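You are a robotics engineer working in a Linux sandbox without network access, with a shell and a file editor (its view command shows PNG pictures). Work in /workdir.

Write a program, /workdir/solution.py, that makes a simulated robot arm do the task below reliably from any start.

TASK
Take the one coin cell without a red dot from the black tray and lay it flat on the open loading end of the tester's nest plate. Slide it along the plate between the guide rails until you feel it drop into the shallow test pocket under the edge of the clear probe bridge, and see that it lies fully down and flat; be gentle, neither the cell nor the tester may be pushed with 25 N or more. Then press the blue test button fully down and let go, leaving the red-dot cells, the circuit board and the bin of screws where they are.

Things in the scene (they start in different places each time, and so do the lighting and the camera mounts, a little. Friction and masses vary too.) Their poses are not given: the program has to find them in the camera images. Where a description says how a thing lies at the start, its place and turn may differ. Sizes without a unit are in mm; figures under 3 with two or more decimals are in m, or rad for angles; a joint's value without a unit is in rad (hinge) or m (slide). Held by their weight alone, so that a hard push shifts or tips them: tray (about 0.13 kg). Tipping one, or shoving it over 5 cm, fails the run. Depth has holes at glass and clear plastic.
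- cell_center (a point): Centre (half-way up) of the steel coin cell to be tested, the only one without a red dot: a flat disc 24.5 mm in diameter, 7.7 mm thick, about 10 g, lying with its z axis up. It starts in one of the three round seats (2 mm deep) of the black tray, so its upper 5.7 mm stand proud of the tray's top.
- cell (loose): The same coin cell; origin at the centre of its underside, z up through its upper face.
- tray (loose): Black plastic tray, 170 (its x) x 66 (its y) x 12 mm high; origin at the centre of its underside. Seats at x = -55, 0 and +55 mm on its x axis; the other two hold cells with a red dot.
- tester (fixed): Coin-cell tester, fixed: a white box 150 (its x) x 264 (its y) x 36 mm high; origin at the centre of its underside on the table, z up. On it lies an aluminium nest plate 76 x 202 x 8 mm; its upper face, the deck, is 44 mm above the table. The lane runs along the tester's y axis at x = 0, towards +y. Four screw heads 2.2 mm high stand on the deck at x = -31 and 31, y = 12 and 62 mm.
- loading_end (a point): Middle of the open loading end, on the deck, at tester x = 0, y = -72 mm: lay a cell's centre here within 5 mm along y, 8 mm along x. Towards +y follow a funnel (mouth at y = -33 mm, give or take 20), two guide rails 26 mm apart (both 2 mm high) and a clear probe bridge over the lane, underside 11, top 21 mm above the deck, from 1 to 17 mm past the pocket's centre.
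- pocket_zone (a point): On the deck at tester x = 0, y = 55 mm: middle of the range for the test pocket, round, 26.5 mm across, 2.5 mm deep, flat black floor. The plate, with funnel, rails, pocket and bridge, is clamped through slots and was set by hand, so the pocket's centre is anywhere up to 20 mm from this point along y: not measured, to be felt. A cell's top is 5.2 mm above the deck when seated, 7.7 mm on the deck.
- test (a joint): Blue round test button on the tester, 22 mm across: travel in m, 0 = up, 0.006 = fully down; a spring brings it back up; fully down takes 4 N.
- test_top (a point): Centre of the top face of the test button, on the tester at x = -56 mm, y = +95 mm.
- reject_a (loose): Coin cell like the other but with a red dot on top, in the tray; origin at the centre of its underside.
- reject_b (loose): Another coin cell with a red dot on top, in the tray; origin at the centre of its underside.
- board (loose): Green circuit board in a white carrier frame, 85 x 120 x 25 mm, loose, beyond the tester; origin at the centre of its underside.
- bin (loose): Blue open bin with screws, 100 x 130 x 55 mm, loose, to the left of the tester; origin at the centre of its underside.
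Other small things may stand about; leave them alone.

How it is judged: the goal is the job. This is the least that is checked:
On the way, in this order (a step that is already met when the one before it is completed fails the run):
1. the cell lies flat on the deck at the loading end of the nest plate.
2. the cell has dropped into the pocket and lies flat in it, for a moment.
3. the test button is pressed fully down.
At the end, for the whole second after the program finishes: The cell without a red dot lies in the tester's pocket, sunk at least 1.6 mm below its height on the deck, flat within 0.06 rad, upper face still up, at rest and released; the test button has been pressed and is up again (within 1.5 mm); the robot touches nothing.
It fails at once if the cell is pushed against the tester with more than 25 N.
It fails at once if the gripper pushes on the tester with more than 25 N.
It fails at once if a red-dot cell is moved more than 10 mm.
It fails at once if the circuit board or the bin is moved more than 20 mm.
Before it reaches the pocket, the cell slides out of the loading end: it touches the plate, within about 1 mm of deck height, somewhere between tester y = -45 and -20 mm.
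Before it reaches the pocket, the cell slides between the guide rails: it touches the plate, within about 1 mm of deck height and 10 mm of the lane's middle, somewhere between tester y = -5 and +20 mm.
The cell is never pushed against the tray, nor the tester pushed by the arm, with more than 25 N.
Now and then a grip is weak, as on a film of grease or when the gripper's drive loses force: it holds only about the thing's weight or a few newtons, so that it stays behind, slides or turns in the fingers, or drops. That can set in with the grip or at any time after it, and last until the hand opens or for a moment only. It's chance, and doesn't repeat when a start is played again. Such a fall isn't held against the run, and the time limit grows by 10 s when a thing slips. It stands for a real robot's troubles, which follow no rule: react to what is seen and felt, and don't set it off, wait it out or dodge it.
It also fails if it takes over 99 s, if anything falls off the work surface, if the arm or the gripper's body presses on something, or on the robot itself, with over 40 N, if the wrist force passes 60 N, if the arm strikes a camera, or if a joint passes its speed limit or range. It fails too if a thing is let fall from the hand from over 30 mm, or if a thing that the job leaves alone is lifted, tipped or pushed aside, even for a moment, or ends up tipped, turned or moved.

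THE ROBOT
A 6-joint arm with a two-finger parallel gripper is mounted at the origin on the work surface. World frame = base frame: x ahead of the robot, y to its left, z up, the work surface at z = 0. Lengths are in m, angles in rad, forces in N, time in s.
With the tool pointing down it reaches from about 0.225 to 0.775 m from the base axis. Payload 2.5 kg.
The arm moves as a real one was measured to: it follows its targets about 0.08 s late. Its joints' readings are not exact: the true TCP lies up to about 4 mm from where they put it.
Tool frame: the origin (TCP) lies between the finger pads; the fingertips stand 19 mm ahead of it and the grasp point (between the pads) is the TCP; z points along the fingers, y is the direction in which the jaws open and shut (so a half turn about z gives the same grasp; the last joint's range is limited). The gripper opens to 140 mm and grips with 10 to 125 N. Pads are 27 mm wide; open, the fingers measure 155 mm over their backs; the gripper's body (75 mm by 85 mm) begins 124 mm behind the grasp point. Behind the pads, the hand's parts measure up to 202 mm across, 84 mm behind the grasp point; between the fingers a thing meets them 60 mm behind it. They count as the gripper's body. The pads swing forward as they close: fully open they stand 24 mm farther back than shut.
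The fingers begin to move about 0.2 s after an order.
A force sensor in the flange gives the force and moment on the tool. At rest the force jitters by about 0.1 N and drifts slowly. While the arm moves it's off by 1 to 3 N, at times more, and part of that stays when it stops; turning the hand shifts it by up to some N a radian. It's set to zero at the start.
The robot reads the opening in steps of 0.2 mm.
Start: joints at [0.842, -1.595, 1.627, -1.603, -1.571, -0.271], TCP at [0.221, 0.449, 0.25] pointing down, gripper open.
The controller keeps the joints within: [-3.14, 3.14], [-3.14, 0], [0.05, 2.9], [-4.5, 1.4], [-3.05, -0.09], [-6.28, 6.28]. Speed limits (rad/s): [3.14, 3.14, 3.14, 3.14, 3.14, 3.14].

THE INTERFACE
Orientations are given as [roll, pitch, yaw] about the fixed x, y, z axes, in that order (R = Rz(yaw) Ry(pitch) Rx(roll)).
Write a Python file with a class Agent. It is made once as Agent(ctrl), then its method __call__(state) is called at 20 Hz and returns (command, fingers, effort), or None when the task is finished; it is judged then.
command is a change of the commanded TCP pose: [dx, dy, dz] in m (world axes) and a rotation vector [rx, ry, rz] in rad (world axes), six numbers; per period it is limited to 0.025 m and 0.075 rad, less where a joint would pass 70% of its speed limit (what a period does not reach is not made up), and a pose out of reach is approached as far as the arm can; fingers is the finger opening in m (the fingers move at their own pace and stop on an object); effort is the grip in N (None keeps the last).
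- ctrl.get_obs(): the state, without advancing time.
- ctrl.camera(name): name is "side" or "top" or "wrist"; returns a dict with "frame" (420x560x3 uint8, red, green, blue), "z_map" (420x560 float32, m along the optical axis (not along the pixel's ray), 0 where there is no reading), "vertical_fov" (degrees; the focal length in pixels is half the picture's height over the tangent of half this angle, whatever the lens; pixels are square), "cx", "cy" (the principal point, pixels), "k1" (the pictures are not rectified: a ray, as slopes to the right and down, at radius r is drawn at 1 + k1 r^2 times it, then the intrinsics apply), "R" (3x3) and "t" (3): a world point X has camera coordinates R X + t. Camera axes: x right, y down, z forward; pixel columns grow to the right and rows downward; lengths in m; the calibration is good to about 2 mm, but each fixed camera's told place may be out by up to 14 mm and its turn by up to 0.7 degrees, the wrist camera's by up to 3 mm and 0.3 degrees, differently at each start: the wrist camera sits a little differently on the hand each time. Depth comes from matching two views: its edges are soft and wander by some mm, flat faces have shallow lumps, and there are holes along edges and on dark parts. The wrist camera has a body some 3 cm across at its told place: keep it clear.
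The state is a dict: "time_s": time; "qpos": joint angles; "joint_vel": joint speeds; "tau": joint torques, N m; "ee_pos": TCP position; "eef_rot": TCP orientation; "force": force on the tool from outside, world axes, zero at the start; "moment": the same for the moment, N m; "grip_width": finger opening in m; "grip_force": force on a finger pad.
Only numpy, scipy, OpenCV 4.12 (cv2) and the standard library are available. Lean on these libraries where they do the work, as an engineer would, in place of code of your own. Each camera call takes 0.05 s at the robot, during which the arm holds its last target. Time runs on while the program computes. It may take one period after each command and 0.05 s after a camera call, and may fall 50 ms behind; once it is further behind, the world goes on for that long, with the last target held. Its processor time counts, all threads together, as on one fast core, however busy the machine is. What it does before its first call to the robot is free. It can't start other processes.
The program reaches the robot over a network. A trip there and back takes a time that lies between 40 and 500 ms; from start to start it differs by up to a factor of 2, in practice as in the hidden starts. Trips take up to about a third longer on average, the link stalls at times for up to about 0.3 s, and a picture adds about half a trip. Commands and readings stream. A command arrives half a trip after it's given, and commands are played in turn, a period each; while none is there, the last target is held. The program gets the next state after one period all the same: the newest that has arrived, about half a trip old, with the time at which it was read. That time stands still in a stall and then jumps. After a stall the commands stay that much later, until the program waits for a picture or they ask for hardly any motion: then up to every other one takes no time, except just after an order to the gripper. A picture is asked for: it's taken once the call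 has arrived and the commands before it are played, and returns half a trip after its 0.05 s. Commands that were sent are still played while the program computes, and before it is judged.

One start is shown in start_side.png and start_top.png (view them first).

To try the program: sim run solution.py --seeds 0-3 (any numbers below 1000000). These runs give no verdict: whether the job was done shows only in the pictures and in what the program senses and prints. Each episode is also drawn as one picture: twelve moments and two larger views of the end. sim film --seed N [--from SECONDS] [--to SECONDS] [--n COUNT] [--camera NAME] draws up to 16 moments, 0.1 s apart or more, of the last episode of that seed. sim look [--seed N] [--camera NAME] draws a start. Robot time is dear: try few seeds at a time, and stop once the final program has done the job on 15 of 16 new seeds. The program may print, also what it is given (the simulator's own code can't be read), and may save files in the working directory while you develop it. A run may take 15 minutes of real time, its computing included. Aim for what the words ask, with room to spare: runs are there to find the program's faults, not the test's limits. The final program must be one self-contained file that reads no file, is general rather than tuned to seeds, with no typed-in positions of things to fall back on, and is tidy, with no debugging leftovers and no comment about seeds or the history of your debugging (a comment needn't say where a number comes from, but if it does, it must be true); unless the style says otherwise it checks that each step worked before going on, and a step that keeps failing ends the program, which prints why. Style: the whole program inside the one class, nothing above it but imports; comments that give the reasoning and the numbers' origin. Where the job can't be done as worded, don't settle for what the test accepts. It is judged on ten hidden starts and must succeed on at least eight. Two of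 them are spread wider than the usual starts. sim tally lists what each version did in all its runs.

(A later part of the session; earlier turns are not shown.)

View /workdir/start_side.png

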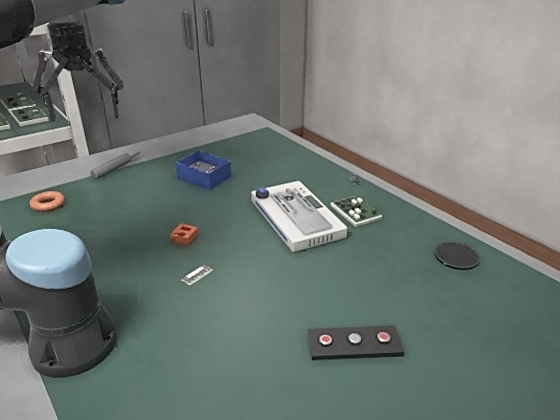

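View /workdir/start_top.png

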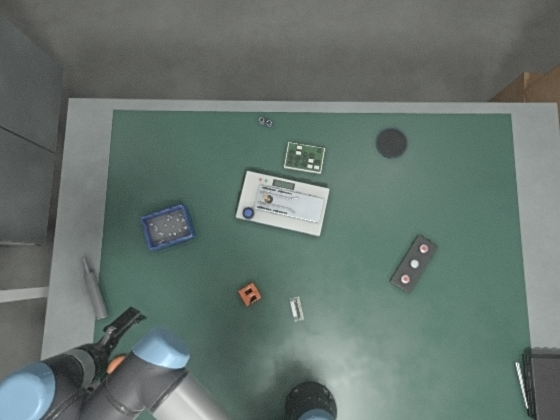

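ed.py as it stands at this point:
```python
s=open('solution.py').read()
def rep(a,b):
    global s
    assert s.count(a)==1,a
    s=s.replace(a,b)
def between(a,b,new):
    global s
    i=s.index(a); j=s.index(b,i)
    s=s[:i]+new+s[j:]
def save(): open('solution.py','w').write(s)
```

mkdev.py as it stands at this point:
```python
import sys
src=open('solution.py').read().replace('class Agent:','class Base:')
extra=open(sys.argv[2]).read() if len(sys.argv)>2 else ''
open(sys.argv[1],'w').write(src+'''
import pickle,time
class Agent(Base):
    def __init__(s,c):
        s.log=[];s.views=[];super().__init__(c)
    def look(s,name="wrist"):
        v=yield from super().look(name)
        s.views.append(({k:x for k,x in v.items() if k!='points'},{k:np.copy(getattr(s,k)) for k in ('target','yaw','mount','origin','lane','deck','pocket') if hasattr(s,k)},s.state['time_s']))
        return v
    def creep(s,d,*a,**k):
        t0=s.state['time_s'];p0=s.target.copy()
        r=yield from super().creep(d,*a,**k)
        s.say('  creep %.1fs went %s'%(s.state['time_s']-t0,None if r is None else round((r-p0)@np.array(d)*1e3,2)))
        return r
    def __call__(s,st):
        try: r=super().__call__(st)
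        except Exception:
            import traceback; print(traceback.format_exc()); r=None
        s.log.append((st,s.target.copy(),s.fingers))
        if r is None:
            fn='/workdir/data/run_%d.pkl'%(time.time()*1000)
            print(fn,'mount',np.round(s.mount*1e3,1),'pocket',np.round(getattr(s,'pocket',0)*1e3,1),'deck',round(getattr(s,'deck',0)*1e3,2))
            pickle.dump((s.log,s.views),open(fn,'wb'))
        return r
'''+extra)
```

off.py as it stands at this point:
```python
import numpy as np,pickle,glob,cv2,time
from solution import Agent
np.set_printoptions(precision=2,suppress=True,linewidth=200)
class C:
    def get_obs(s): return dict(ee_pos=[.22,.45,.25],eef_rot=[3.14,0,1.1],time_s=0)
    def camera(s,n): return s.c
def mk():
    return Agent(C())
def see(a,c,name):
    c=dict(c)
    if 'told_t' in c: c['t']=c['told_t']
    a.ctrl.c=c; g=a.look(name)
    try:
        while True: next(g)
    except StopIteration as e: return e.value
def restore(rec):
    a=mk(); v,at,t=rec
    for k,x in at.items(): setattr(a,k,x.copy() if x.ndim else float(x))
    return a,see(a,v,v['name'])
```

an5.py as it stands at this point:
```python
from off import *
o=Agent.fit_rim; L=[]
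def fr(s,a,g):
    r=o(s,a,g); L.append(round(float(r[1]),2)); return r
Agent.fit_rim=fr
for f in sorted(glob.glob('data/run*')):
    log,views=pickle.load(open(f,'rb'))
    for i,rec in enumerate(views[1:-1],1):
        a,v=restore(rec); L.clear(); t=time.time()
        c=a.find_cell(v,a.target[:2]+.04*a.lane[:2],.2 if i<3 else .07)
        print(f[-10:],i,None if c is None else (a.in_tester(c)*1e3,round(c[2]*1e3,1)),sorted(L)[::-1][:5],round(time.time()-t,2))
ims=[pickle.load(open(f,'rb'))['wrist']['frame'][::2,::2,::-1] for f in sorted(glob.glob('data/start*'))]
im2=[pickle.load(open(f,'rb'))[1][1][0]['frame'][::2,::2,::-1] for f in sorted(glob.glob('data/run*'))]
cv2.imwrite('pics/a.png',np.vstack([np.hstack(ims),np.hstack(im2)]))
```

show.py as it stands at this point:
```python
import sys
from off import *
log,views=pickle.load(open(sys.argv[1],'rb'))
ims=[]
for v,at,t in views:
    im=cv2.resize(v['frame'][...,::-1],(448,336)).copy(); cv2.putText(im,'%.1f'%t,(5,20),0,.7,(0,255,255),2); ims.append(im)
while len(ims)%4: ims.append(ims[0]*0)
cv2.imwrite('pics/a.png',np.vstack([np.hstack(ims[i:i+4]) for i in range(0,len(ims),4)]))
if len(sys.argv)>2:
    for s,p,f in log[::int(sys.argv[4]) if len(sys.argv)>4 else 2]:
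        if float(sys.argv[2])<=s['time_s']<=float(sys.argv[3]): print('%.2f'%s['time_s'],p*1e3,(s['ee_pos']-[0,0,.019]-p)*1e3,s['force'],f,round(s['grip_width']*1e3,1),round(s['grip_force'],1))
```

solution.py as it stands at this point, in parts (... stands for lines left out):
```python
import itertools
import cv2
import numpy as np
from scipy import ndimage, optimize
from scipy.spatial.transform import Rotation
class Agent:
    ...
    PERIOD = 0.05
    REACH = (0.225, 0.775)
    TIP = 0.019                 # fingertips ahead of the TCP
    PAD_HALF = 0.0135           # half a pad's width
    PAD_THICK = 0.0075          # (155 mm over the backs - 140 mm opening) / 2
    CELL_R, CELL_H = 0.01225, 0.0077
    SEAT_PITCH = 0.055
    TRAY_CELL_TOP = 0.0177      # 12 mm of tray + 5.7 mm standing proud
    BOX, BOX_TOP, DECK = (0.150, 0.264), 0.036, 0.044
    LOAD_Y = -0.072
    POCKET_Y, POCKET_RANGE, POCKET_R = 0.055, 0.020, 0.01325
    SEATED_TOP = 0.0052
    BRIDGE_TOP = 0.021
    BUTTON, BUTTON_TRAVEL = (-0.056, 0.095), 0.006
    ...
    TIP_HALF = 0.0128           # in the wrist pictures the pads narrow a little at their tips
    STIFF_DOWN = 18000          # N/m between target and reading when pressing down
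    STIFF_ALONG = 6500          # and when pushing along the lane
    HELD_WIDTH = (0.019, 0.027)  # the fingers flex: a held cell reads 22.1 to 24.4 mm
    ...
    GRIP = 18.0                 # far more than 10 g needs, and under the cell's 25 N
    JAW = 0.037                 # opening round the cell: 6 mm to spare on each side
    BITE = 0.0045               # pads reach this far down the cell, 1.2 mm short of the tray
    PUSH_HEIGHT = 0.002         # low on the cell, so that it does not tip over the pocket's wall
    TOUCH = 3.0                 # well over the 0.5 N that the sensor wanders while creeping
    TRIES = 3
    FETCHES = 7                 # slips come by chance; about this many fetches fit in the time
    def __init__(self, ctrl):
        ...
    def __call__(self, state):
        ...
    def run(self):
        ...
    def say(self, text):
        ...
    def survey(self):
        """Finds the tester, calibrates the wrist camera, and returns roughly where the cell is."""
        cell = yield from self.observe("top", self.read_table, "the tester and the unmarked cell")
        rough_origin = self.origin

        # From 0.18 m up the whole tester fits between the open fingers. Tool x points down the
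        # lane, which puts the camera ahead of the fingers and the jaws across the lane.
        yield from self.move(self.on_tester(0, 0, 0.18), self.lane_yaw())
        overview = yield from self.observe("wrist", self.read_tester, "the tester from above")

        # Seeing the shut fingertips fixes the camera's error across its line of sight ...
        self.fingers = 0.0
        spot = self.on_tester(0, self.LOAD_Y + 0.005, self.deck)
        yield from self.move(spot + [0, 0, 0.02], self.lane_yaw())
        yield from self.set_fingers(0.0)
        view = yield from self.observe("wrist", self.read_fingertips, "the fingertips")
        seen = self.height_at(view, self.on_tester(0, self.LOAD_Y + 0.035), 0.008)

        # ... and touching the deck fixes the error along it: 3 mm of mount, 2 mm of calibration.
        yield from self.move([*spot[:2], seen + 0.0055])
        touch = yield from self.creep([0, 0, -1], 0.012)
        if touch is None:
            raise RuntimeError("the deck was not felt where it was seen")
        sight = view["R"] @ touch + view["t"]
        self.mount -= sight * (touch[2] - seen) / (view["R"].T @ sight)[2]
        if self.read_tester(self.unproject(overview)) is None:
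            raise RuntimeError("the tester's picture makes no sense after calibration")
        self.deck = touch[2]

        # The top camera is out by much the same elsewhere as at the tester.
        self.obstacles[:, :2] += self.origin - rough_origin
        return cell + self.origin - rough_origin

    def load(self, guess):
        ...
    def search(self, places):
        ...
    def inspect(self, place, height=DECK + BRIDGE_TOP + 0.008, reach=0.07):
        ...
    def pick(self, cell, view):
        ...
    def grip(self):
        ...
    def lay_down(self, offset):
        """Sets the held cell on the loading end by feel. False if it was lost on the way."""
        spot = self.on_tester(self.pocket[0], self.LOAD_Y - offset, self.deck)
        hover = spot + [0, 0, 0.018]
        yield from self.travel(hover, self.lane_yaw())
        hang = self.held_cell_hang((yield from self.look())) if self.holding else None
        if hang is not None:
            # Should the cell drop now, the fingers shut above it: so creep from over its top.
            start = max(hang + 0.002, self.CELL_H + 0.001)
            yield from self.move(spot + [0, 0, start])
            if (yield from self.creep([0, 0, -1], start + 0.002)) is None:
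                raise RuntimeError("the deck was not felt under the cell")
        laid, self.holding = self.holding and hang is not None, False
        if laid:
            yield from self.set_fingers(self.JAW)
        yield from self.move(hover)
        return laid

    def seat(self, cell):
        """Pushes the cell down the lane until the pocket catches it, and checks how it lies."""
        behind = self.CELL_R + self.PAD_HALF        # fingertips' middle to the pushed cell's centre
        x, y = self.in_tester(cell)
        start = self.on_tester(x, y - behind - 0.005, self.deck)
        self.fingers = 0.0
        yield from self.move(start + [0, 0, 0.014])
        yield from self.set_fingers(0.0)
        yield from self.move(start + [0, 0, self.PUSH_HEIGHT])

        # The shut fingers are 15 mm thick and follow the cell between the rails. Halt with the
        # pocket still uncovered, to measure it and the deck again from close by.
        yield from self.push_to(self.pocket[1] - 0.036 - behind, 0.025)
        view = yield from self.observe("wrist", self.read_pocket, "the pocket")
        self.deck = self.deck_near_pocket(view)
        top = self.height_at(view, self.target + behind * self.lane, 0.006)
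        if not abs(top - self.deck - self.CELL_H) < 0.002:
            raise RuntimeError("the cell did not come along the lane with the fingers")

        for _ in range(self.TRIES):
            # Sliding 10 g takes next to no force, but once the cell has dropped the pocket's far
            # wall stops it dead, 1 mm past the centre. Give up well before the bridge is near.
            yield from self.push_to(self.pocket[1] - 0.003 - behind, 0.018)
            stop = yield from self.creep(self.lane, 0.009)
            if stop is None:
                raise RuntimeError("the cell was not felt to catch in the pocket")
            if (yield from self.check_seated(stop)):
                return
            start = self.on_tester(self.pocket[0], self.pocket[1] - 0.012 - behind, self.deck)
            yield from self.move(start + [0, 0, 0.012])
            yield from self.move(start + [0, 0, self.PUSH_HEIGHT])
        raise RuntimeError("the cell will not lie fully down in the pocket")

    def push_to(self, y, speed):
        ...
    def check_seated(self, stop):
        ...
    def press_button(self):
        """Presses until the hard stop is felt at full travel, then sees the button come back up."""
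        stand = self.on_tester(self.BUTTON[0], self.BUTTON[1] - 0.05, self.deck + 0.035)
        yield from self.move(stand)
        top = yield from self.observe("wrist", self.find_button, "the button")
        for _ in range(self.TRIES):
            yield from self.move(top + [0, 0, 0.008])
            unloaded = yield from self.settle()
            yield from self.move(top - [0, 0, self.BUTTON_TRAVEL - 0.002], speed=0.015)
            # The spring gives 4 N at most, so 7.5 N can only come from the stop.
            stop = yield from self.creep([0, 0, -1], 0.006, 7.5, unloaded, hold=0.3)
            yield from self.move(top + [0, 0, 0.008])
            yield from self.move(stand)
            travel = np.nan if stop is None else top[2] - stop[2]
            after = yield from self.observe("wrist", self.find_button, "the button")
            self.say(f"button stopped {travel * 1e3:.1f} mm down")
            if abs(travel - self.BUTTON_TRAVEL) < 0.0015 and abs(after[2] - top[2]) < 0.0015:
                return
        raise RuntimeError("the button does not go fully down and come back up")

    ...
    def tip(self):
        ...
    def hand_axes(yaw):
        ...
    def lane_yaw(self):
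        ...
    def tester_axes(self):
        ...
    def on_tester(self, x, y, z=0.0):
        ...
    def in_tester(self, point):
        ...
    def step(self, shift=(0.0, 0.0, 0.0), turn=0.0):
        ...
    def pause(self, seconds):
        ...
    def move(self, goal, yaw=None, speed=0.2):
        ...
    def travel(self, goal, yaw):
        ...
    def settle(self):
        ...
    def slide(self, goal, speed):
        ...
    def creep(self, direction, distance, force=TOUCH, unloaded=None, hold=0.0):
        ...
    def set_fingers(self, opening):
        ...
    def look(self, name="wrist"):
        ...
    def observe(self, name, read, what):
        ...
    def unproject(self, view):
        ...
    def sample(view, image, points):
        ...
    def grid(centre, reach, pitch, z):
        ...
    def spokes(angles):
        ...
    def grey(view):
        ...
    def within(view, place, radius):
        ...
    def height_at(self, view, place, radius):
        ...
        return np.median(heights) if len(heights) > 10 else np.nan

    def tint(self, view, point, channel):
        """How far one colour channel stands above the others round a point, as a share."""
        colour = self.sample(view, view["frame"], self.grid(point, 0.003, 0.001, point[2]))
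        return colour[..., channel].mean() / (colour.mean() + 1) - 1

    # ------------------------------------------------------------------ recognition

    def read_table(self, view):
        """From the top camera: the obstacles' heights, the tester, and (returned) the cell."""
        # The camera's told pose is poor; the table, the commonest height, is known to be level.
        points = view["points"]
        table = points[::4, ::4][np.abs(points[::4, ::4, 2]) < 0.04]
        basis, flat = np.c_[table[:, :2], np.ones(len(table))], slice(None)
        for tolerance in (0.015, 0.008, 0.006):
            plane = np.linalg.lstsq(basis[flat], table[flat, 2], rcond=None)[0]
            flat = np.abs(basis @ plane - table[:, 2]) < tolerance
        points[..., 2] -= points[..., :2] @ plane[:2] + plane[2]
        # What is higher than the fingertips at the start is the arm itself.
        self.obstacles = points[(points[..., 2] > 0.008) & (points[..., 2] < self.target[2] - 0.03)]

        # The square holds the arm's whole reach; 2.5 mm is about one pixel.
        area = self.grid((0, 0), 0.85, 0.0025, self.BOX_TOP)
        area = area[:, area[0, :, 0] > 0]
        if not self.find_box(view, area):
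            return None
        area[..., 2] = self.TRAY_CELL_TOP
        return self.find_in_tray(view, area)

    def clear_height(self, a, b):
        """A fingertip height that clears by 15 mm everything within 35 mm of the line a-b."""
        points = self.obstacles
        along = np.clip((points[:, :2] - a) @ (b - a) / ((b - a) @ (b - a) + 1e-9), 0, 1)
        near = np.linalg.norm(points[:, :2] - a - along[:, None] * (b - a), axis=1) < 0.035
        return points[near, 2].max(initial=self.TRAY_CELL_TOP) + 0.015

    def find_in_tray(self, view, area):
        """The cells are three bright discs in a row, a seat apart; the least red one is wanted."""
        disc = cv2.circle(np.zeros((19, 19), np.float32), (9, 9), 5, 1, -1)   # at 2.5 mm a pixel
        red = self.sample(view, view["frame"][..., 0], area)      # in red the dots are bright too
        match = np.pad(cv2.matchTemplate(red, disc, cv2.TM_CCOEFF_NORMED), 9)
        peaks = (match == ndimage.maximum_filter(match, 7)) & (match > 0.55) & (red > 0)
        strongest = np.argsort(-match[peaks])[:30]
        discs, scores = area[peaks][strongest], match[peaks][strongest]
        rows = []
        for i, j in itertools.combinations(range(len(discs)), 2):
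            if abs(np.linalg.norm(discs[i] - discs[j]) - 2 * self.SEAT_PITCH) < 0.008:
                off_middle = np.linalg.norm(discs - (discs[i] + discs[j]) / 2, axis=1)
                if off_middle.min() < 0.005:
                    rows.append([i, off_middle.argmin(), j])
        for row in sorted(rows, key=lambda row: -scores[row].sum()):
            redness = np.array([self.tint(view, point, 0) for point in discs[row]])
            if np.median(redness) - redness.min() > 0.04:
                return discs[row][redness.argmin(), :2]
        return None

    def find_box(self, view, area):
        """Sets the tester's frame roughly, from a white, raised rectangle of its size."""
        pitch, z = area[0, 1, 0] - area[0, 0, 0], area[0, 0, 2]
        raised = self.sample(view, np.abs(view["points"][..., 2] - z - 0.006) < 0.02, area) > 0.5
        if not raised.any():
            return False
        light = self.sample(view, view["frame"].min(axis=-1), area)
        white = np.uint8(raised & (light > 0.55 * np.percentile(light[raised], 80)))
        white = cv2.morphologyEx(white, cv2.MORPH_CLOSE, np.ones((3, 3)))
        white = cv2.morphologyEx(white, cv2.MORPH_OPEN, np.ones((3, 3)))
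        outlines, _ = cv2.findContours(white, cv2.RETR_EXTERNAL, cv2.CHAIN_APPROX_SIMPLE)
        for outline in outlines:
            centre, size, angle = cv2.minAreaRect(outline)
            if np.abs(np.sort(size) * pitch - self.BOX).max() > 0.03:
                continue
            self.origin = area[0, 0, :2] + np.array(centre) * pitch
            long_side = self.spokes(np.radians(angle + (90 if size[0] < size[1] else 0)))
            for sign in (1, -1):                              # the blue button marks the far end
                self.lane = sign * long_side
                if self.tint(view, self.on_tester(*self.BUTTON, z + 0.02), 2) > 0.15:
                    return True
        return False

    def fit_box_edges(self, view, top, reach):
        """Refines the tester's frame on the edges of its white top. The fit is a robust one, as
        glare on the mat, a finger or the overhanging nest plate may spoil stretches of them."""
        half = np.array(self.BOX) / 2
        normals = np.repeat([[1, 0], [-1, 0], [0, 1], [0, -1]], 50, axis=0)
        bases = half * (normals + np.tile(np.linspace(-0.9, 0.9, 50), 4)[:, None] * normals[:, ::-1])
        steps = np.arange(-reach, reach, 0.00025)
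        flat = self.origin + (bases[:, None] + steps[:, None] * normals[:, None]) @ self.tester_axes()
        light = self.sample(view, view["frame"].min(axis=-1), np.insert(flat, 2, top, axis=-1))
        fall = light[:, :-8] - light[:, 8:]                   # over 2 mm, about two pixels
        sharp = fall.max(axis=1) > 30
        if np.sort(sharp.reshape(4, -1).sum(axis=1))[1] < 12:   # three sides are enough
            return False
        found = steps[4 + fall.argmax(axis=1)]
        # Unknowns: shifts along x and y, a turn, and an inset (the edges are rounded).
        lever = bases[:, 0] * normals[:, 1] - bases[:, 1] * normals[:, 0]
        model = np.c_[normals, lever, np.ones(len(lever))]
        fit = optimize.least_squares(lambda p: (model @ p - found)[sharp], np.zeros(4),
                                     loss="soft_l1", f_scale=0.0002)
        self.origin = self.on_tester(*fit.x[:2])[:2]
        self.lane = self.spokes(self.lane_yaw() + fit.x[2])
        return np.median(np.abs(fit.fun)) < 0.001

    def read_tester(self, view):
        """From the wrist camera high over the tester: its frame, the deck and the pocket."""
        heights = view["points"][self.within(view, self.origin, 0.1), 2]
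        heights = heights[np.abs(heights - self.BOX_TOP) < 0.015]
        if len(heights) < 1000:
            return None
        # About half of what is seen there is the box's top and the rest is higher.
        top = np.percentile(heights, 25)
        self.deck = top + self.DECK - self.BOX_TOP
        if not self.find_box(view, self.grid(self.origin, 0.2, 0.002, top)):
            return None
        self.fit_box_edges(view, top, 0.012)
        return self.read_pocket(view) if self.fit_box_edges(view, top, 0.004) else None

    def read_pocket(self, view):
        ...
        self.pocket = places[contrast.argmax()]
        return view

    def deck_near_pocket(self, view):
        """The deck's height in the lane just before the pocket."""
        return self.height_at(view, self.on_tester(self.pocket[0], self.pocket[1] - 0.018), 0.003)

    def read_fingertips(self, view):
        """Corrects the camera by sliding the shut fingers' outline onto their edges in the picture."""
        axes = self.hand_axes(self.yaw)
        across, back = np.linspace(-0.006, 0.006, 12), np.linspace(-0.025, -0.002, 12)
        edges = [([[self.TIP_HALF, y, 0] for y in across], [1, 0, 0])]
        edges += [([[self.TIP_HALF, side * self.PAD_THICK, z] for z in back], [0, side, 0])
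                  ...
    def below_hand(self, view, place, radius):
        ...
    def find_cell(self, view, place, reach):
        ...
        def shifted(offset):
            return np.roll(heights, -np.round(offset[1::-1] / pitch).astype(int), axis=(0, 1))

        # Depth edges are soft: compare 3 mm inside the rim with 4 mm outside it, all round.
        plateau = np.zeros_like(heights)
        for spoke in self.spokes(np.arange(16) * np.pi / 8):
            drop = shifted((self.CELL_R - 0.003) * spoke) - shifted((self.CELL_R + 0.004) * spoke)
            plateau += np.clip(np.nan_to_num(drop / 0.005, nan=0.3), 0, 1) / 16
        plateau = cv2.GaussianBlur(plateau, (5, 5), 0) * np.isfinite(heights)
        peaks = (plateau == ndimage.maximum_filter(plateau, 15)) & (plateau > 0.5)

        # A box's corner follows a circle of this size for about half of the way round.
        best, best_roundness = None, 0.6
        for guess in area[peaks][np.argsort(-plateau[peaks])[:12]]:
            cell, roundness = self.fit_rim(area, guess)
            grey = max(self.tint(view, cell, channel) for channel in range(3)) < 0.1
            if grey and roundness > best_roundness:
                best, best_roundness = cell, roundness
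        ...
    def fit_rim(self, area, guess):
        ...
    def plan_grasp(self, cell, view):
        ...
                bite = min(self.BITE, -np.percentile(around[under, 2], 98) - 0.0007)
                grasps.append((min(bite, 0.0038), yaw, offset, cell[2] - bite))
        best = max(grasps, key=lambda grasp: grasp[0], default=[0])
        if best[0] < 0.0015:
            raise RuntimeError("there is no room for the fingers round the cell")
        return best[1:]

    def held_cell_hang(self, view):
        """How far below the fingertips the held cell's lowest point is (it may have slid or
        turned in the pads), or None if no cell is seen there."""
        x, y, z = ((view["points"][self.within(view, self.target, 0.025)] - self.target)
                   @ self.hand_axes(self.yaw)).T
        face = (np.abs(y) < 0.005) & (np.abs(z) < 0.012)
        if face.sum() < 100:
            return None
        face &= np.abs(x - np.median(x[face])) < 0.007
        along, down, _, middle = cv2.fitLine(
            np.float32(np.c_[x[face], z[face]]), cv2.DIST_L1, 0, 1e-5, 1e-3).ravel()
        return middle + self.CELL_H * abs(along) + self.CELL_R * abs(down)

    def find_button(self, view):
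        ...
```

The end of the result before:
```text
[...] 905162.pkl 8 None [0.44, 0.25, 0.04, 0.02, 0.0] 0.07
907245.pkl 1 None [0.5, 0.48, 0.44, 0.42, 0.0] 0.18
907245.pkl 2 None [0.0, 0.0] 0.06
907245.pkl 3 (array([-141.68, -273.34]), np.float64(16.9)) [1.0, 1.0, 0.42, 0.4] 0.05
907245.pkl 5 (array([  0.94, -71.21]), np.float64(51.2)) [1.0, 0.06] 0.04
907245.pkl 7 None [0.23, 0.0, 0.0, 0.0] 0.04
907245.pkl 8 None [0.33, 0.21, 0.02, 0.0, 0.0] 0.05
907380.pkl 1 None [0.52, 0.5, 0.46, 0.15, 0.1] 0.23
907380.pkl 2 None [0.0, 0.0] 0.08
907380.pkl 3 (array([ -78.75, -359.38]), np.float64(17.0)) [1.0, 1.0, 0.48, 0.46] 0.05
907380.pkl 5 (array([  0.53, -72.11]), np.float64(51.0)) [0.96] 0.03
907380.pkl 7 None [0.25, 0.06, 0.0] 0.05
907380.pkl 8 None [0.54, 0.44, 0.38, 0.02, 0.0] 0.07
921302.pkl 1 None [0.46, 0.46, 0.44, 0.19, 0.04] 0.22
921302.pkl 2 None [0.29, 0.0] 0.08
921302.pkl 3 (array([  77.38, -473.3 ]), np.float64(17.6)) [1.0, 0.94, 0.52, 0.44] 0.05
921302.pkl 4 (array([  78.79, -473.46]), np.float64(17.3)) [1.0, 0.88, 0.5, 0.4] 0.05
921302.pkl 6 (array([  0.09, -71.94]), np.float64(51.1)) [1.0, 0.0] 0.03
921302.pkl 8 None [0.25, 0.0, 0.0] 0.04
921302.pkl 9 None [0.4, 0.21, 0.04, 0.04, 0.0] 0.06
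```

```bash
cd /workdir; python3 - <<'E'
from ed import *
rep('''            grey = max(self.tint(view, cell, channel) for channel in range(3)) < 0.1
            if grey and roundness > best_roundness:
''','''            # Steel is a light grey, unlike a red dot, the button or the board's chips.
            colour = self.colour(view, cell)
            steel = colour.mean() > 95 and self.tint(colour).max() < 0.1
            if steel and roundness > best_roundness:
''')
between('    def tint(','    # ------------------------------------------------------------------ recog','''    def colour(self, view, point):
        return self.sample(view, view["frame"], self.grid(point, 0.003, 0.001, point[2])).mean((0, 1))

    @staticmethod
    def tint(colour):
        """By what share red, green and blue each stand above their mean."""
        return colour / (colour.mean() + 1) - 1

''')
rep('self.tint(view, point, 0)','self.tint(self.colour(view, point))[0]')
rep('self.tint(view, self.on_tester(*self.BUTTON, z + 0.02), 2)','self.tint(self.colour(view, self.on_tester(*self.BUTTON, z + 0.02)))[2]')
save()
E
sed -i 's/round(c\[2\]\*1e3,1))/a.colour(v,c))/' an5.py; python3 an5.py | grep -v None | cut -c1-150
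cat > inj.txt <<'E'
    def lay_down(s,offset):
        g=super().lay_down(offset)
        if getattr(s,'did',0): return (yield from g)
        s.did=1
        end=s.on_tester(0,s.LOAD_Y)[:2]; D=np.linalg.norm(s.target[:2]-end)
        k=int(abs(s.state['tau'][1])*1e6)%1000/1000
        at=D*k**1.5
        try:
            while True:
                c=next(g)
                if s.did==1 and np.linalg.norm(s.target[:2]-end)<at+0.06:
                    s.did=2; s.fingers=0.03; s.say('INJECT drop')
                if s.did==2 and s.state['grip_width']>0.026:
                    s.did=3; s.fingers=0.0; s.holding=False; s.lost_at=s.tip()[:2]; s.say('lost at %s'%np.round(s.in_tester(s.lost_at)*1e3))
                yield c
        except StopIteration as e: return e.value
    def plan_grasp(s,cell,view):
        r=super().plan_grasp(cell,view); s.say('grasp %s z %.1f turn %.0f off %.0f tip %.1f'%(np.round(s.in_tester(cell)*1e3),cell[2]*1e3,np.degrees(r[0]-s.lane_yaw()),r[1]*1e3,r[2]*1e3)); return r
E
python3 mkdev.py drop.py inj.txt; sim run drop.py --seeds 10-15
```

```text
681534.pkl 3 (array([  29.83, -333.87]), array([255., 255., 255.], dtype=float32)) [1.0, 0.88, 0.5, 0.5] 0.05
681534.pkl 5 (array([ -0.13, -72.33]), array([214.51, 205.13, 205.5 ], dtype=float32)) [0.88, 0.46, 0.1] 0.05
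715092.pkl 3 (array([ -51.4 , -238.51]), array([254.88, 254.85, 254.82], dtype=float32)) [1.0, 1.0, 0.75, 0.42, 0.1] 0.08
715092.pkl 4 (array([ -51.01, -238.32]), array([254.9 , 254.89, 254.81], dtype=float32)) [1.0, 1.0, 0.73, 0.46, 0.06] 0.08
715092.pkl 5 (array([ -51.75, -238.18]), array([254.93, 254.9 , 254.85], dtype=float32)) [1.0, 1.0, 0.79, 0.38, 0.23] 0.07
715092.pkl 7 (array([ -0.15, -71.48]), array([194.92, 192.19, 190.13], dtype=float32)) [1.0] 0.03
905162.pkl 3 (array([  28.62, -354.95]), array([242.15, 240.22, 239.92], dtype=float32)) [0.98, 0.77, 0.35, 0.25] 0.06
905162.pkl 5 (array([  0.48, -71.47]), array([178.97, 177.43, 176.99], dtype=float32)) [1.0] 0.02
907245.pkl 3 (array([-141.68, -273.34]), array([251.75, 239.52, 243.86], dtype=float32)) [1.0, 1.0, 0.42, 0.4] 0.05
907245.pkl 5 (array([  0.94, -71.21]), array([208.39, 197.07, 200.8 ], dtype=float32)) [1.0, 0.06] 0.04
907380.pkl 3 (array([ -78.75, -359.38]), array([251.57, 244.23, 245.7 ], dtype=float32)) [1.0, 1.0, 0.48, 0.46] 0.05
907380.pkl 5 (array([  0.53, -72.11]), array([181.41, 175.71, 176.8 ], dtype=float32)) [0.96] 0.02
921302.pkl 3 (array([  77.38, -473.3 ]), array([241.69, 232.7 , 232.74], dtype=float32)) [1.0, 0.94, 0.52, 0.44] 0.05
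921302.pkl 4 (array([  78.79, -473.46]), array([241.58, 232.62, 232.62], dtype=float32)) [1.0, 0.88, 0.5, 0.4] 0.04
921302.pkl 6 (array([  0.09, -71.94]), array([173.7 , 166.6 , 166.63], dtype=float32)) [1.0, 0.0] 0.03
seed 10: ran (69.83 s, 0.14 s of it while the program computed)
  peaks (forces smoothed over 0.04 s; joint_speed as a share of its limit): {'wrist_N': 15.02, 'joint_speed': 0.32}
  printed:
    [  8.0 s]   creep 2.1s went 1.91
    [ 10.6 s] grasp [  54. -396.] z 17.0 turn 0 off 0 tip 12.5
    [ 15.8 s] the cell is not in the fingers: looking for it
    [ 17.0 s] grasp [  53. -396.] z 16.9 turn 0 off 0 tip 12.4
    [ 23.1 s] INJECT drop
    [ 23.6 s] lost at [  39. -309.]
    [ 24.8 s] the cell is not in the fingers: looking for it
    [ 26.6 s] grasp [  40. -269.] z 6.7 turn 0 off 0 tip 2.2
    [ 31.4 s] poor grip (24.2 mm, 2.1 N): letting go
    [ 41.1 s]   creep 4.5s went 5.66
    [ 43.2 s] cell laid at tester x = 0.2, y = -71.7 mm
    [ 55.0 s]   creep 2.5s went 3.42
    [ 59.5 s]   creep 3.5s went 4.07
    [ 60.7 s] cell's top above the deck: felt 5.1, seen 5.1 mm
    [ 66.7 s]   creep 2.2s went 1.97
    [ 68.0 s] button stopped 6.0 mm down
    [ 68.0 s] done: the cell is seated, the button was pressed and is up again
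    /workdir/data/run_1799216481192.pkl mount [-2.6  1.3  4. ] pocket [ 0.6 57.4] deck 43.06
seed 11: ran (56.63 s, 0.12 s of it while the program computed)
  peaks (forces smoothed over 0.04 s; joint_speed as a share of its limit): {'wrist_N': 14.94, 'joint_speed': 0.33}
  printed:
    [  7.3 s]   creep 2.7s went 3.85
    [ 10.9 s] grasp [ 188. -574.] z 17.3 turn 0 off 0 tip 12.8
    [ 18.0 s] INJECT drop
    [ 18.4 s] lost at [  30. -150.]
    [ 19.2 s] the cell is not in the fingers: looking for it
    [ 20.3 s] grasp [  24. -147.] z 6.7 turn 0 off 7 tip 2.2
    [ 30.7 s]   creep 3.4s went 5.43
    [ 32.4 s] cell laid at tester x = 0.3, y = -72.3 mm
    [ 42.9 s]   creep 2.3s went 3.34
    [ 47.0 s]   creep 3.1s went 4.16
    [ 48.3 s] cell's top above the deck: felt 5.0, seen 5.3 mm
    [ 53.6 s]   creep 1.8s went 1.9
    [ 54.9 s] button stopped 5.9 mm down
    [ 54.9 s] done: the cell is seated, the button was pressed and is up again
    /workdir/data/run_1799216459749.pkl mount [0.7 2.3 2.2] pocket [-0.9 43. ] deck 43.13
seed 12: ran (57.88 s, 0.13 s of it while the program computed)
  peaks (forces smoothed over 0.04 s; joint_speed as a share of its limit): {'wrist_N': 14.41, 'joint_speed': 0.32}
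  printed:
    [  9.1 s]   creep 3.9s went 6.28
    [ 11.8 s] grasp [ 126. -417.] z 17.3 turn 0 off 0 tip 12.8
    [ 17.9 s] INJECT drop
    [ 18.3 s] lost at [  57. -228.]
    [ 19.3 s] the cell is not in the fingers: looking for it
    [ 20.9 s] grasp [  51. -187.] z 6.7 turn 0 off 0 tip 2.2
    [ 31.9 s]   creep 3.6s went 5.73
    [ 33.8 s] cell laid at tester x = 0.2, y = -71.5 mm
    [ 44.6 s]   creep 2.2s went 3.09
    [ 48.4 s]   creep 2.9s went 4.04
    [ 49.7 s] cell's top above the deck: felt 5.2, seen 5.4 mm
    [ 54.9 s]   creep 1.8s went 2.01
    [ 56.2 s] button stopped 6.0 mm down
    [ 56.2 s] done: the cell is seated, the button was pressed and is up again
    /workdir/data/run_1799216459613.pkl mount [-0.9 -0.3 -0.9] pocket [ 0.6 51.4] deck 43.05
seed 13: ran (59.3 s, 0.13 s of it while the program computed)
  peaks (forces smoothed over 0.04 s; joint_speed as a share of its limit): {'wrist_N': 14.26, 'joint_speed': 0.35}
  printed:
    [ 10.3 s]   creep 4.5s went 6.18
    [ 12.6 s] grasp [-187. -272.] z 16.9 turn 0 off 0 tip 12.4
    [ 19.2 s] INJECT drop
    [ 19.7 s] lost at [-21. -95.]
    [ 19.9 s] the cell is not in the fingers: looking for it
    [ 20.9 s] grasp [-14. -89.] z 51.1 turn 0 off 0 tip 46.6
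    [ 31.4 s]   creep 4.0s went 5.31
    [ 33.2 s] cell laid at tester x = -0.2, y = -71.4 mm
    [ 44.8 s]   creep 2.5s went 3.74
    [ 49.1 s]   creep 3.3s went 4.05
    [ 50.4 s] cell's top above the deck: felt 5.2, seen 5.4 mm
    [ 56.2 s]   creep 2.1s went 2.04
    [ 57.5 s] button stopped 6.0 mm down
    [ 57.5 s] done: the cell is seated, the button was pressed and is up again
    /workdir/data/run_1799216460975.pkl mount [ 1.3  0.5 -0.6] pocket [-0.  53.5] deck 43.19
seed 14: ran (63.4 s, 0.06 s of it while the program computed)
  peaks (forces smoothed over 0.04 s; joint_speed as a share of its limit): {'wrist_N': 11.98, 'joint_speed': 0.34}
  printed:
    [  8.7 s]   creep 3.2s went 4.97
    [ 10.8 s] grasp [-175. -239.] z 17.1 turn 0 off 0 tip 12.6
    [ 16.8 s] INJECT drop
    [ 17.3 s] lost at [-22. -93.]
    [ 25.2 s]   creep 7.1s went 12.23
    [ 25.6 s] the cell is not in the fingers: looking for it
    [ 26.6 s] grasp [ -9. -84.] z 51.3 turn 0 off 0 tip 46.8
    [ 36.4 s]   creep 3.9s went 5.96
    [ 38.1 s] cell laid at tester x = 0.3, y = -72.0 mm
    [ 50.0 s]   creep 3.0s went 4.61
    [ 53.8 s]   creep 2.7s went 3.97
    [ 55.0 s] cell's top above the deck: felt 5.2, seen 5.4 mm
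    [ 60.5 s]   creep 2.0s went 2.05
    [ 61.7 s] button stopped 6.1 mm down
    [ 61.7 s] done: the cell is seated, the button was pressed and is up again
    /workdir/data/run_1799216561188.pkl mount [0.  1.2 0.8] pocket [ 0.9 61.3] deck 43.37
seed 15: ran (61.48 s, 0.07 s of it while the program computed)
  peaks (forces smoothed over 0.04 s; joint_speed as a share of its limit): {'wrist_N': 16.41, 'joint_speed': 0.33}
  printed:
    [ 10.5 s]   creep 4.9s went 6.64
    [ 12.8 s] grasp [  62. -317.] z 17.0 turn 0 off 0 tip 12.5
    [ 17.7 s] INJECT drop
    [ 18.2 s] lost at [  62. -317.]
    [ 19.9 s] the cell is not in the fingers: looking for it
    [ 21.8 s] grasp [  63. -317.] z 17.0 turn 0 off 0 tip 12.5
    [ 33.5 s]   creep 3.7s went 5.39
    [ 35.5 s] cell laid at tester x = -0.0, y = -72.1 mm
    [ 47.8 s]   creep 3.1s went 4.73
    [ 51.8 s]   creep 3.1s went 3.83
    [ 53.0 s] cell's top above the deck: felt 5.4, seen 5.4 mm
    [ 58.4 s]   creep 1.8s went 1.85
    [ 59.7 s] button stopped 5.8 mm down
    [ 59.7 s] done: the cell is seated, the button was pressed and is up again
    /workdir/data/run_1799216560954.pkl mount [-3.3  0.3 -1.1] pocket [ 0.6 59.5] deck 42.72
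seed 10 drawn, picture: /workdir/pics/film_20_10.png
seed 11 drawn, picture: /workdir/pics/film_20_11.png
seed 12 drawn, picture: /workdir/pics/film_20_12.png
seed 13 drawn, picture: /workdir/pics/film_20_13.png
seed 14 drawn, picture: /workdir/pics/film_20_14.png
seed 15 drawn, picture: /workdir/pics/film_20_15.png
6 run
```

```bash
cd /workdir; cat > an7.py <<'E'
from off import *
import sys
rows=[]
for f in sorted(glob.glob('data/run*'))[int(sys.argv[1]):]:
    log,views=pickle.load(open(f,'rb')); row=[]
    for i,rec in enumerate(views[3:-4],3):
        a,v=restore(rec)
        c=a.find_cell(v,a.target[:2]+.04*a.lane[:2],.07)
        if c is None: c=a.target+[0,0,.0045]
        im=a.sample(v,v['frame'],a.grid(c,.022,.0002,c[2]))[...,::-1].astype(np.uint8).copy()
        cv2.putText(im,'%s %.0f'%(f[-10:-4],rec[2]),(2,14),0,.5,(0,255,255)); row.append(im)
    while len(row)<7: row.append(row[0]*0)
    rows.append(np.hstack(row[:7]))
cv2.imwrite('pics/a.png',np.vstack(rows))
E
python3 an7.py -6
```

View /workdir/pics/a.png

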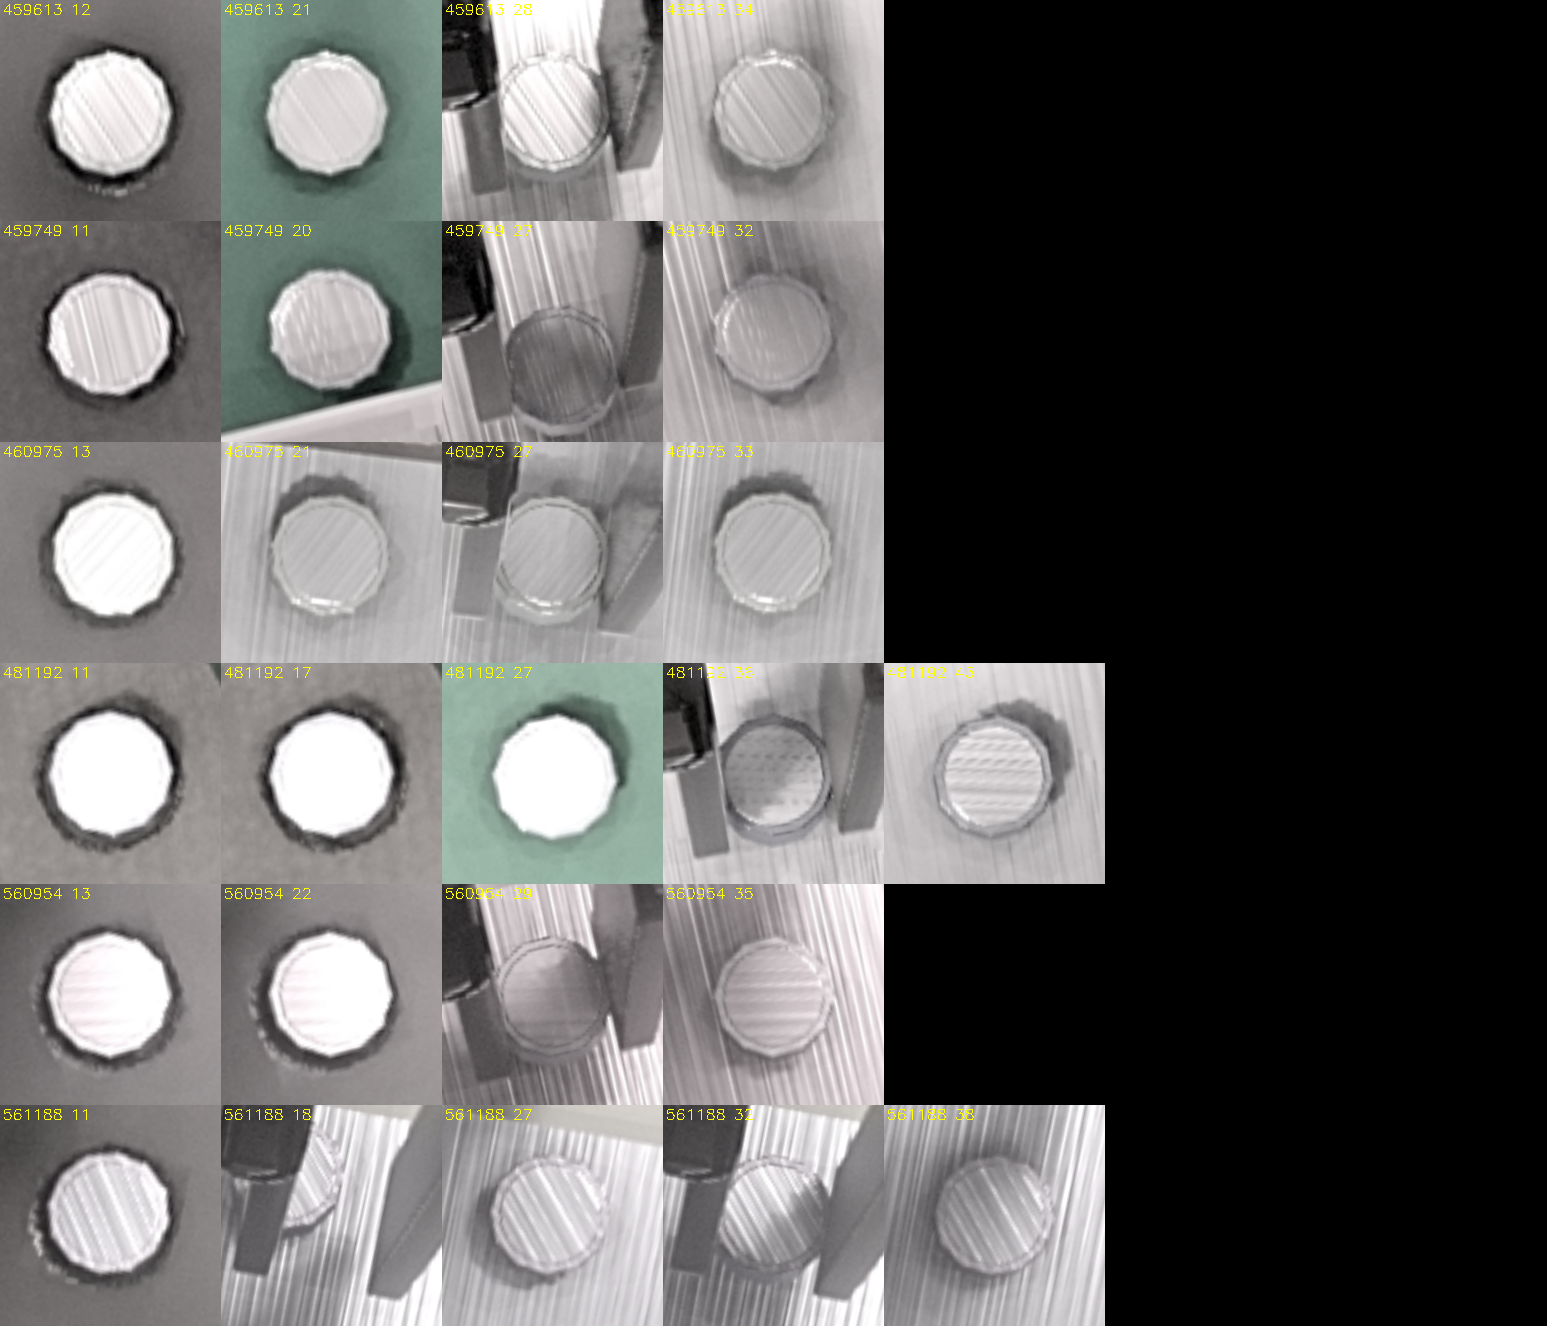

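```bash
cd /workdir; python3 - <<'E'
from ed import *
rep('''            # Steel is a light grey, unlike a red dot, the button or the board's chips.
            colour = self.colour(view, cell)
            steel = colour.mean() > 95 and self.tint(colour).max() < 0.1
            if steel and roundness > best_roundness:
''','''            # Steel is grey, unlike a red dot or the button. A dark face may be steel in shadow
            # but is more likely a chip on the board, so it has to be very round.
            colour = self.colour(view, cell)
            roundness -= 0.25 * (colour.mean() < 95)
            if self.tint(colour).max() < 0.1 and roundness > best_roundness:
''')
rep('''        if hang is not None:
            # Should''','''        if self.holding and hang is not None:
            # Should''')
rep("(np.abs(z) < 0.012)","(z > -0.015) & (z < 0.008)")
save()
E
cat > an8.py <<'E'
from off import *
import sys
def trace(fr,ev,arg):
    n=fr.f_code.co_name
    if n not in('read_fingertips','read_pocket','find_in_tray','fit_box_edges','find_box','find_button','held_cell_hang'): return None
    def loc(fr,ev,arg):
        if ev=='return':
            l=fr.f_locals; s=l['self']
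            if n=='read_fingertips': print('tips',np.array([l['front'],l['left'],l['right']]).round(),end=' ')
            if n=='read_pocket': print('pk %.2f'%l['contrast'].max(),end=' ')
            if n=='find_in_tray': print('red',l['redness'],'sc %.2f'%l['scores'][l['row']].min(),end=' ')
            if n=='fit_box_edges' and l['reach']<.01: print('edge',l['sharp'].reshape(4,-1).sum(1),'%.2f'%(np.median(abs(l['fit'].fun))*1e3),end=' ')
            if n=='find_box': print('box',(np.sort(l['size'])*l['pitch']*1e3).round(),'blue %.2f'%s.tint(s.colour(l['view'],s.on_tester(*s.BUTTON,l['z']+.02)))[2],end=' ')
            if n=='find_button': print('btn',len(l['points']),end=' ')
        return loc
    return loc
for f in sorted(glob.glob('data/run*'))[int(sys.argv[1]):]:
    log,views=pickle.load(open(f,'rb')); print(f[-10:-4],end=' ')
    for i,m in ((0,'read_table'),(1,'read_tester'),(2,'read_fingertips'),(-4,'read_pocket'),(-1,'find_button')):
        a,v=restore(views[i]); sys.settrace(trace); getattr(a,m)(v); sys.settrace(None)
    print()
E
python3 an8.py 0
cat inj.txt > inj2.txt; sed -i 's/s.lost_at=s.tip()\[:2\];/s.lost_at=s.tip()[:2]+[-0.11,-0.03];/' inj2.txt
cat >> inj2.txt <<'E'
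    def check_seated(s,stop):
        r=yield from super().check_seated(stop)
        if not hasattr(s,'again'): s.again=1; s.say('INJECT not seated'); return False
        return r
E
cat > inj3.txt <<'E'
Dev=Agent
class Agent(Dev):
    q=None
    def __call__(s,st):
        if s.q is None: s.q=[st]*8
        s.q.append(st)
        return super().__call__(s.q.pop(0))
E
python3 mkdev.py drop2.py inj2.txt;python3 mkdev.py slow.py inj3.txt; sim run drop2.py --seeds 16-17; sim run slow.py --seeds 18
```

```text
681534 box [153. 266.] blue 0.32 red [-0.01  0.19  0.2 ] sc 0.92 box [148. 262.] blue 0.36 edge [50 47 50 50] 0.15 pk 0.51 tips [73. 69. 67.] pk 0.50 btn 1235 
715092 box [152. 265.] blue 0.32 red [ 0.18 -0.02  0.18] sc 0.89 box [149. 263.] blue 0.33 edge [50 47 50 50] 0.17 pk 0.28 tips [67. 79. 60.] pk 0.30 btn 1134 
905162 box [151. 262.] blue 0.32 red [ 0.17  0.18 -0.02] sc 0.90 box [150. 266.] blue 0.38 edge [50 47 50 50] 0.17 pk 0.52 tips [59. 56. 28.] pk 0.51 btn 1243 
907245 box [152. 263.] blue 0.31 red [-0.    0.19  0.16] sc 0.90 box [150. 263.] blue 0.34 edge [50 48 50 50] 0.15 pk 0.38 tips [69. 59. 64.] pk 0.39 btn 1186 
907380 box [153. 264.] blue 0.28 red [ 0.23  0.21 -0.02] sc 0.90 box [150. 265.] blue 0.33 edge [50 46 50 50] 0.17 pk 0.52 tips [51. 45. 29.] pk 0.51 btn 1228 
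921302 box [153. 264.] blue 0.30 red [-0.02  0.18  0.18] sc 0.90 box [149. 263.] blue 0.39 edge [50 45 50 50] 0.05 pk 0.55 tips [60. 30. 11.] pk 0.53 btn 1196 
459613 box [151. 261.] blue 0.33 red [-0.    0.06  0.08] sc 0.91 box [151. 264.] blue 0.41 edge [50 47 50 50] 0.24 pk 0.45 tips [ 73. 100.  93.] pk 0.47 btn 1249 
459749 box [151. 264.] blue 0.35 red [-0.01  0.19  0.19] sc 0.90 box [152. 263.] blue 0.42 edge [50 48 50 50] 0.13 pk 0.43 tips [63. 84. 43.] pk 0.47 btn 1278 
460975 box [153. 267.] blue 0.27 red [-0.03  0.2   0.18] sc 0.90 box [150. 263.] blue 0.35 edge [50 45 50 50] 0.11 pk 0.42 tips [56. 45. 37.] pk 0.41 btn 1243 
481192 box [151. 266.] blue 0.29 red [ 0.13  0.13 -0.02] sc 0.88 box [150. 264.] blue 0.36 edge [50 47 50 50] 0.19 pk 0.46 tips [80. 88. 50.] pk 0.45 btn 1218 
560954 box [151. 267.] blue 0.29 red [ 0.14 -0.    0.08] sc 0.90 box [151. 263.] blue 0.40 edge [50 46 50 50] 0.18 pk 0.30 tips [77. 20. 90.] pk 0.30 btn 1219 
561188 box [153. 265.] blue 0.30 red [ 0.23  0.21 -0.02] sc 0.92 box [151. 264.] blue 0.37 edge [50 47 50 50] 0.23 pk 0.28 tips [80. 22. 97.] pk 0.28 btn 1145 
seed 16: ran (76.3 s, 0.2 s of it while the program computed)
  peaks (forces smoothed over 0.04 s; joint_speed as a share of its limit): {'wrist_N': 12.8, 'joint_speed': 0.31}
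  printed:
    [ 11.0 s]   creep 5.3s went 6.9
    [ 12.9 s] grasp [ -97. -233.] z 17.0 turn 0 off 0 tip 12.5
    [ 18.0 s] INJECT drop
    [ 18.5 s] lost at [-204. -271.]
    [ 19.8 s] the cell is not in the fingers: looking for it
    [ 24.8 s] grasp [ -95. -233.] z 17.0 turn 0 off 0 tip 12.5
    [ 36.6 s]   creep 4.2s went 5.22
    [ 38.4 s] cell laid at tester x = 0.4, y = -72.0 mm
    [ 50.6 s]   creep 2.5s went 3.6
    [ 54.9 s]   creep 3.4s went 3.87
    [ 56.1 s] cell's top above the deck: felt 5.3, seen 5.2 mm
    [ 56.1 s] INJECT not seated
    [ 61.5 s]   creep 2.7s went 3.7
    [ 65.8 s]   creep 3.4s went 3.88
    [ 67.1 s] cell's top above the deck: felt 5.3, seen 5.1 mm
    [ 73.2 s]   creep 2.3s went 2.13
    [ 74.5 s] button stopped 6.1 mm down
    [ 74.5 s] done: the cell is seated, the button was pressed and is up again
    /workdir/data/run_1799216724450.pkl mount [-1.1  2.  -1. ] pocket [ 0.3 61.9] deck 43.15
seed 17: ran (79.29 s, 0.17 s of it while the program computed)
  peaks (forces smoothed over 0.04 s; joint_speed as a share of its limit): {'wrist_N': 15.0, 'joint_speed': 0.36}
  printed:
    [ 11.0 s]   creep 5.6s went 7.53
    [ 13.3 s] grasp [  74. -330.] z 17.3 turn 0 off 0 tip 12.8
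    [ 19.2 s] INJECT drop
    [ 19.7 s] lost at [ -41. -344.]
    [ 20.8 s] the cell is not in the fingers: looking for it
    [ 26.0 s] grasp [  54. -260.] z 6.9 turn 0 off 0 tip 2.4
    [ 40.4 s]   creep 6.3s went 8.05
    [ 42.5 s] cell laid at tester x = 0.2, y = -72.2 mm
    [ 53.8 s]   creep 2.2s went 3.12
    [ 58.3 s]   creep 3.5s went 3.84
    [ 59.5 s] cell's top above the deck: felt 5.4, seen 5.4 mm
    [ 59.5 s] INJECT not seated
    [ 64.6 s]   creep 2.4s went 3.23
    [ 69.0 s]   creep 3.4s went 3.87
    [ 70.2 s] cell's top above the deck: felt 5.3, seen 5.2 mm
    [ 76.2 s]   creep 2.2s went 1.95
    [ 77.5 s] button stopped 6.0 mm down
    [ 77.5 s] done: the cell is seated, the button was pressed and is up again
    /workdir/data/run_1799216734503.pkl mount [-0.5 -0.9 -2.3] pocket [-0.  45.4] deck 42.87
seed 16 drawn, picture: /workdir/pics/film_22_16.png
seed 17 drawn, picture: /workdir/pics/film_22_17.png
2 run
seed 18: ran (69.82 s, 0.07 s of it while the program computed)
  peaks (forces smoothed over 0.04 s; joint_speed as a share of its limit): {'wrist_N': 17.7, 'joint_speed': 0.34}
  printed:
    [ 13.2 s]   creep 8.2s went 5.8
    [ 35.4 s]   creep 11.7s went 8.67
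    [ 37.8 s] cell laid at tester x = 0.2, y = -72.0 mm
    [ 51.2 s]   creep 2.4s went 2.77
    [ 58.0 s]   creep 5.8s went 3.93
    [ 59.2 s] cell's top above the deck: felt 5.3, seen 5.5 mm
    [ 66.4 s]   creep 3.3s went 1.79
    [ 67.7 s] button stopped 5.8 mm down
    [ 67.7 s] done: the cell is seated, the button was pressed and is up again
    /workdir/data/run_1799216865102.pkl mount [0.2 2.7 0.3] pocket [-0.  75.7] deck 42.77
seed 18 drawn, picture: /workdir/pics/film_23_18.png
1 run
```

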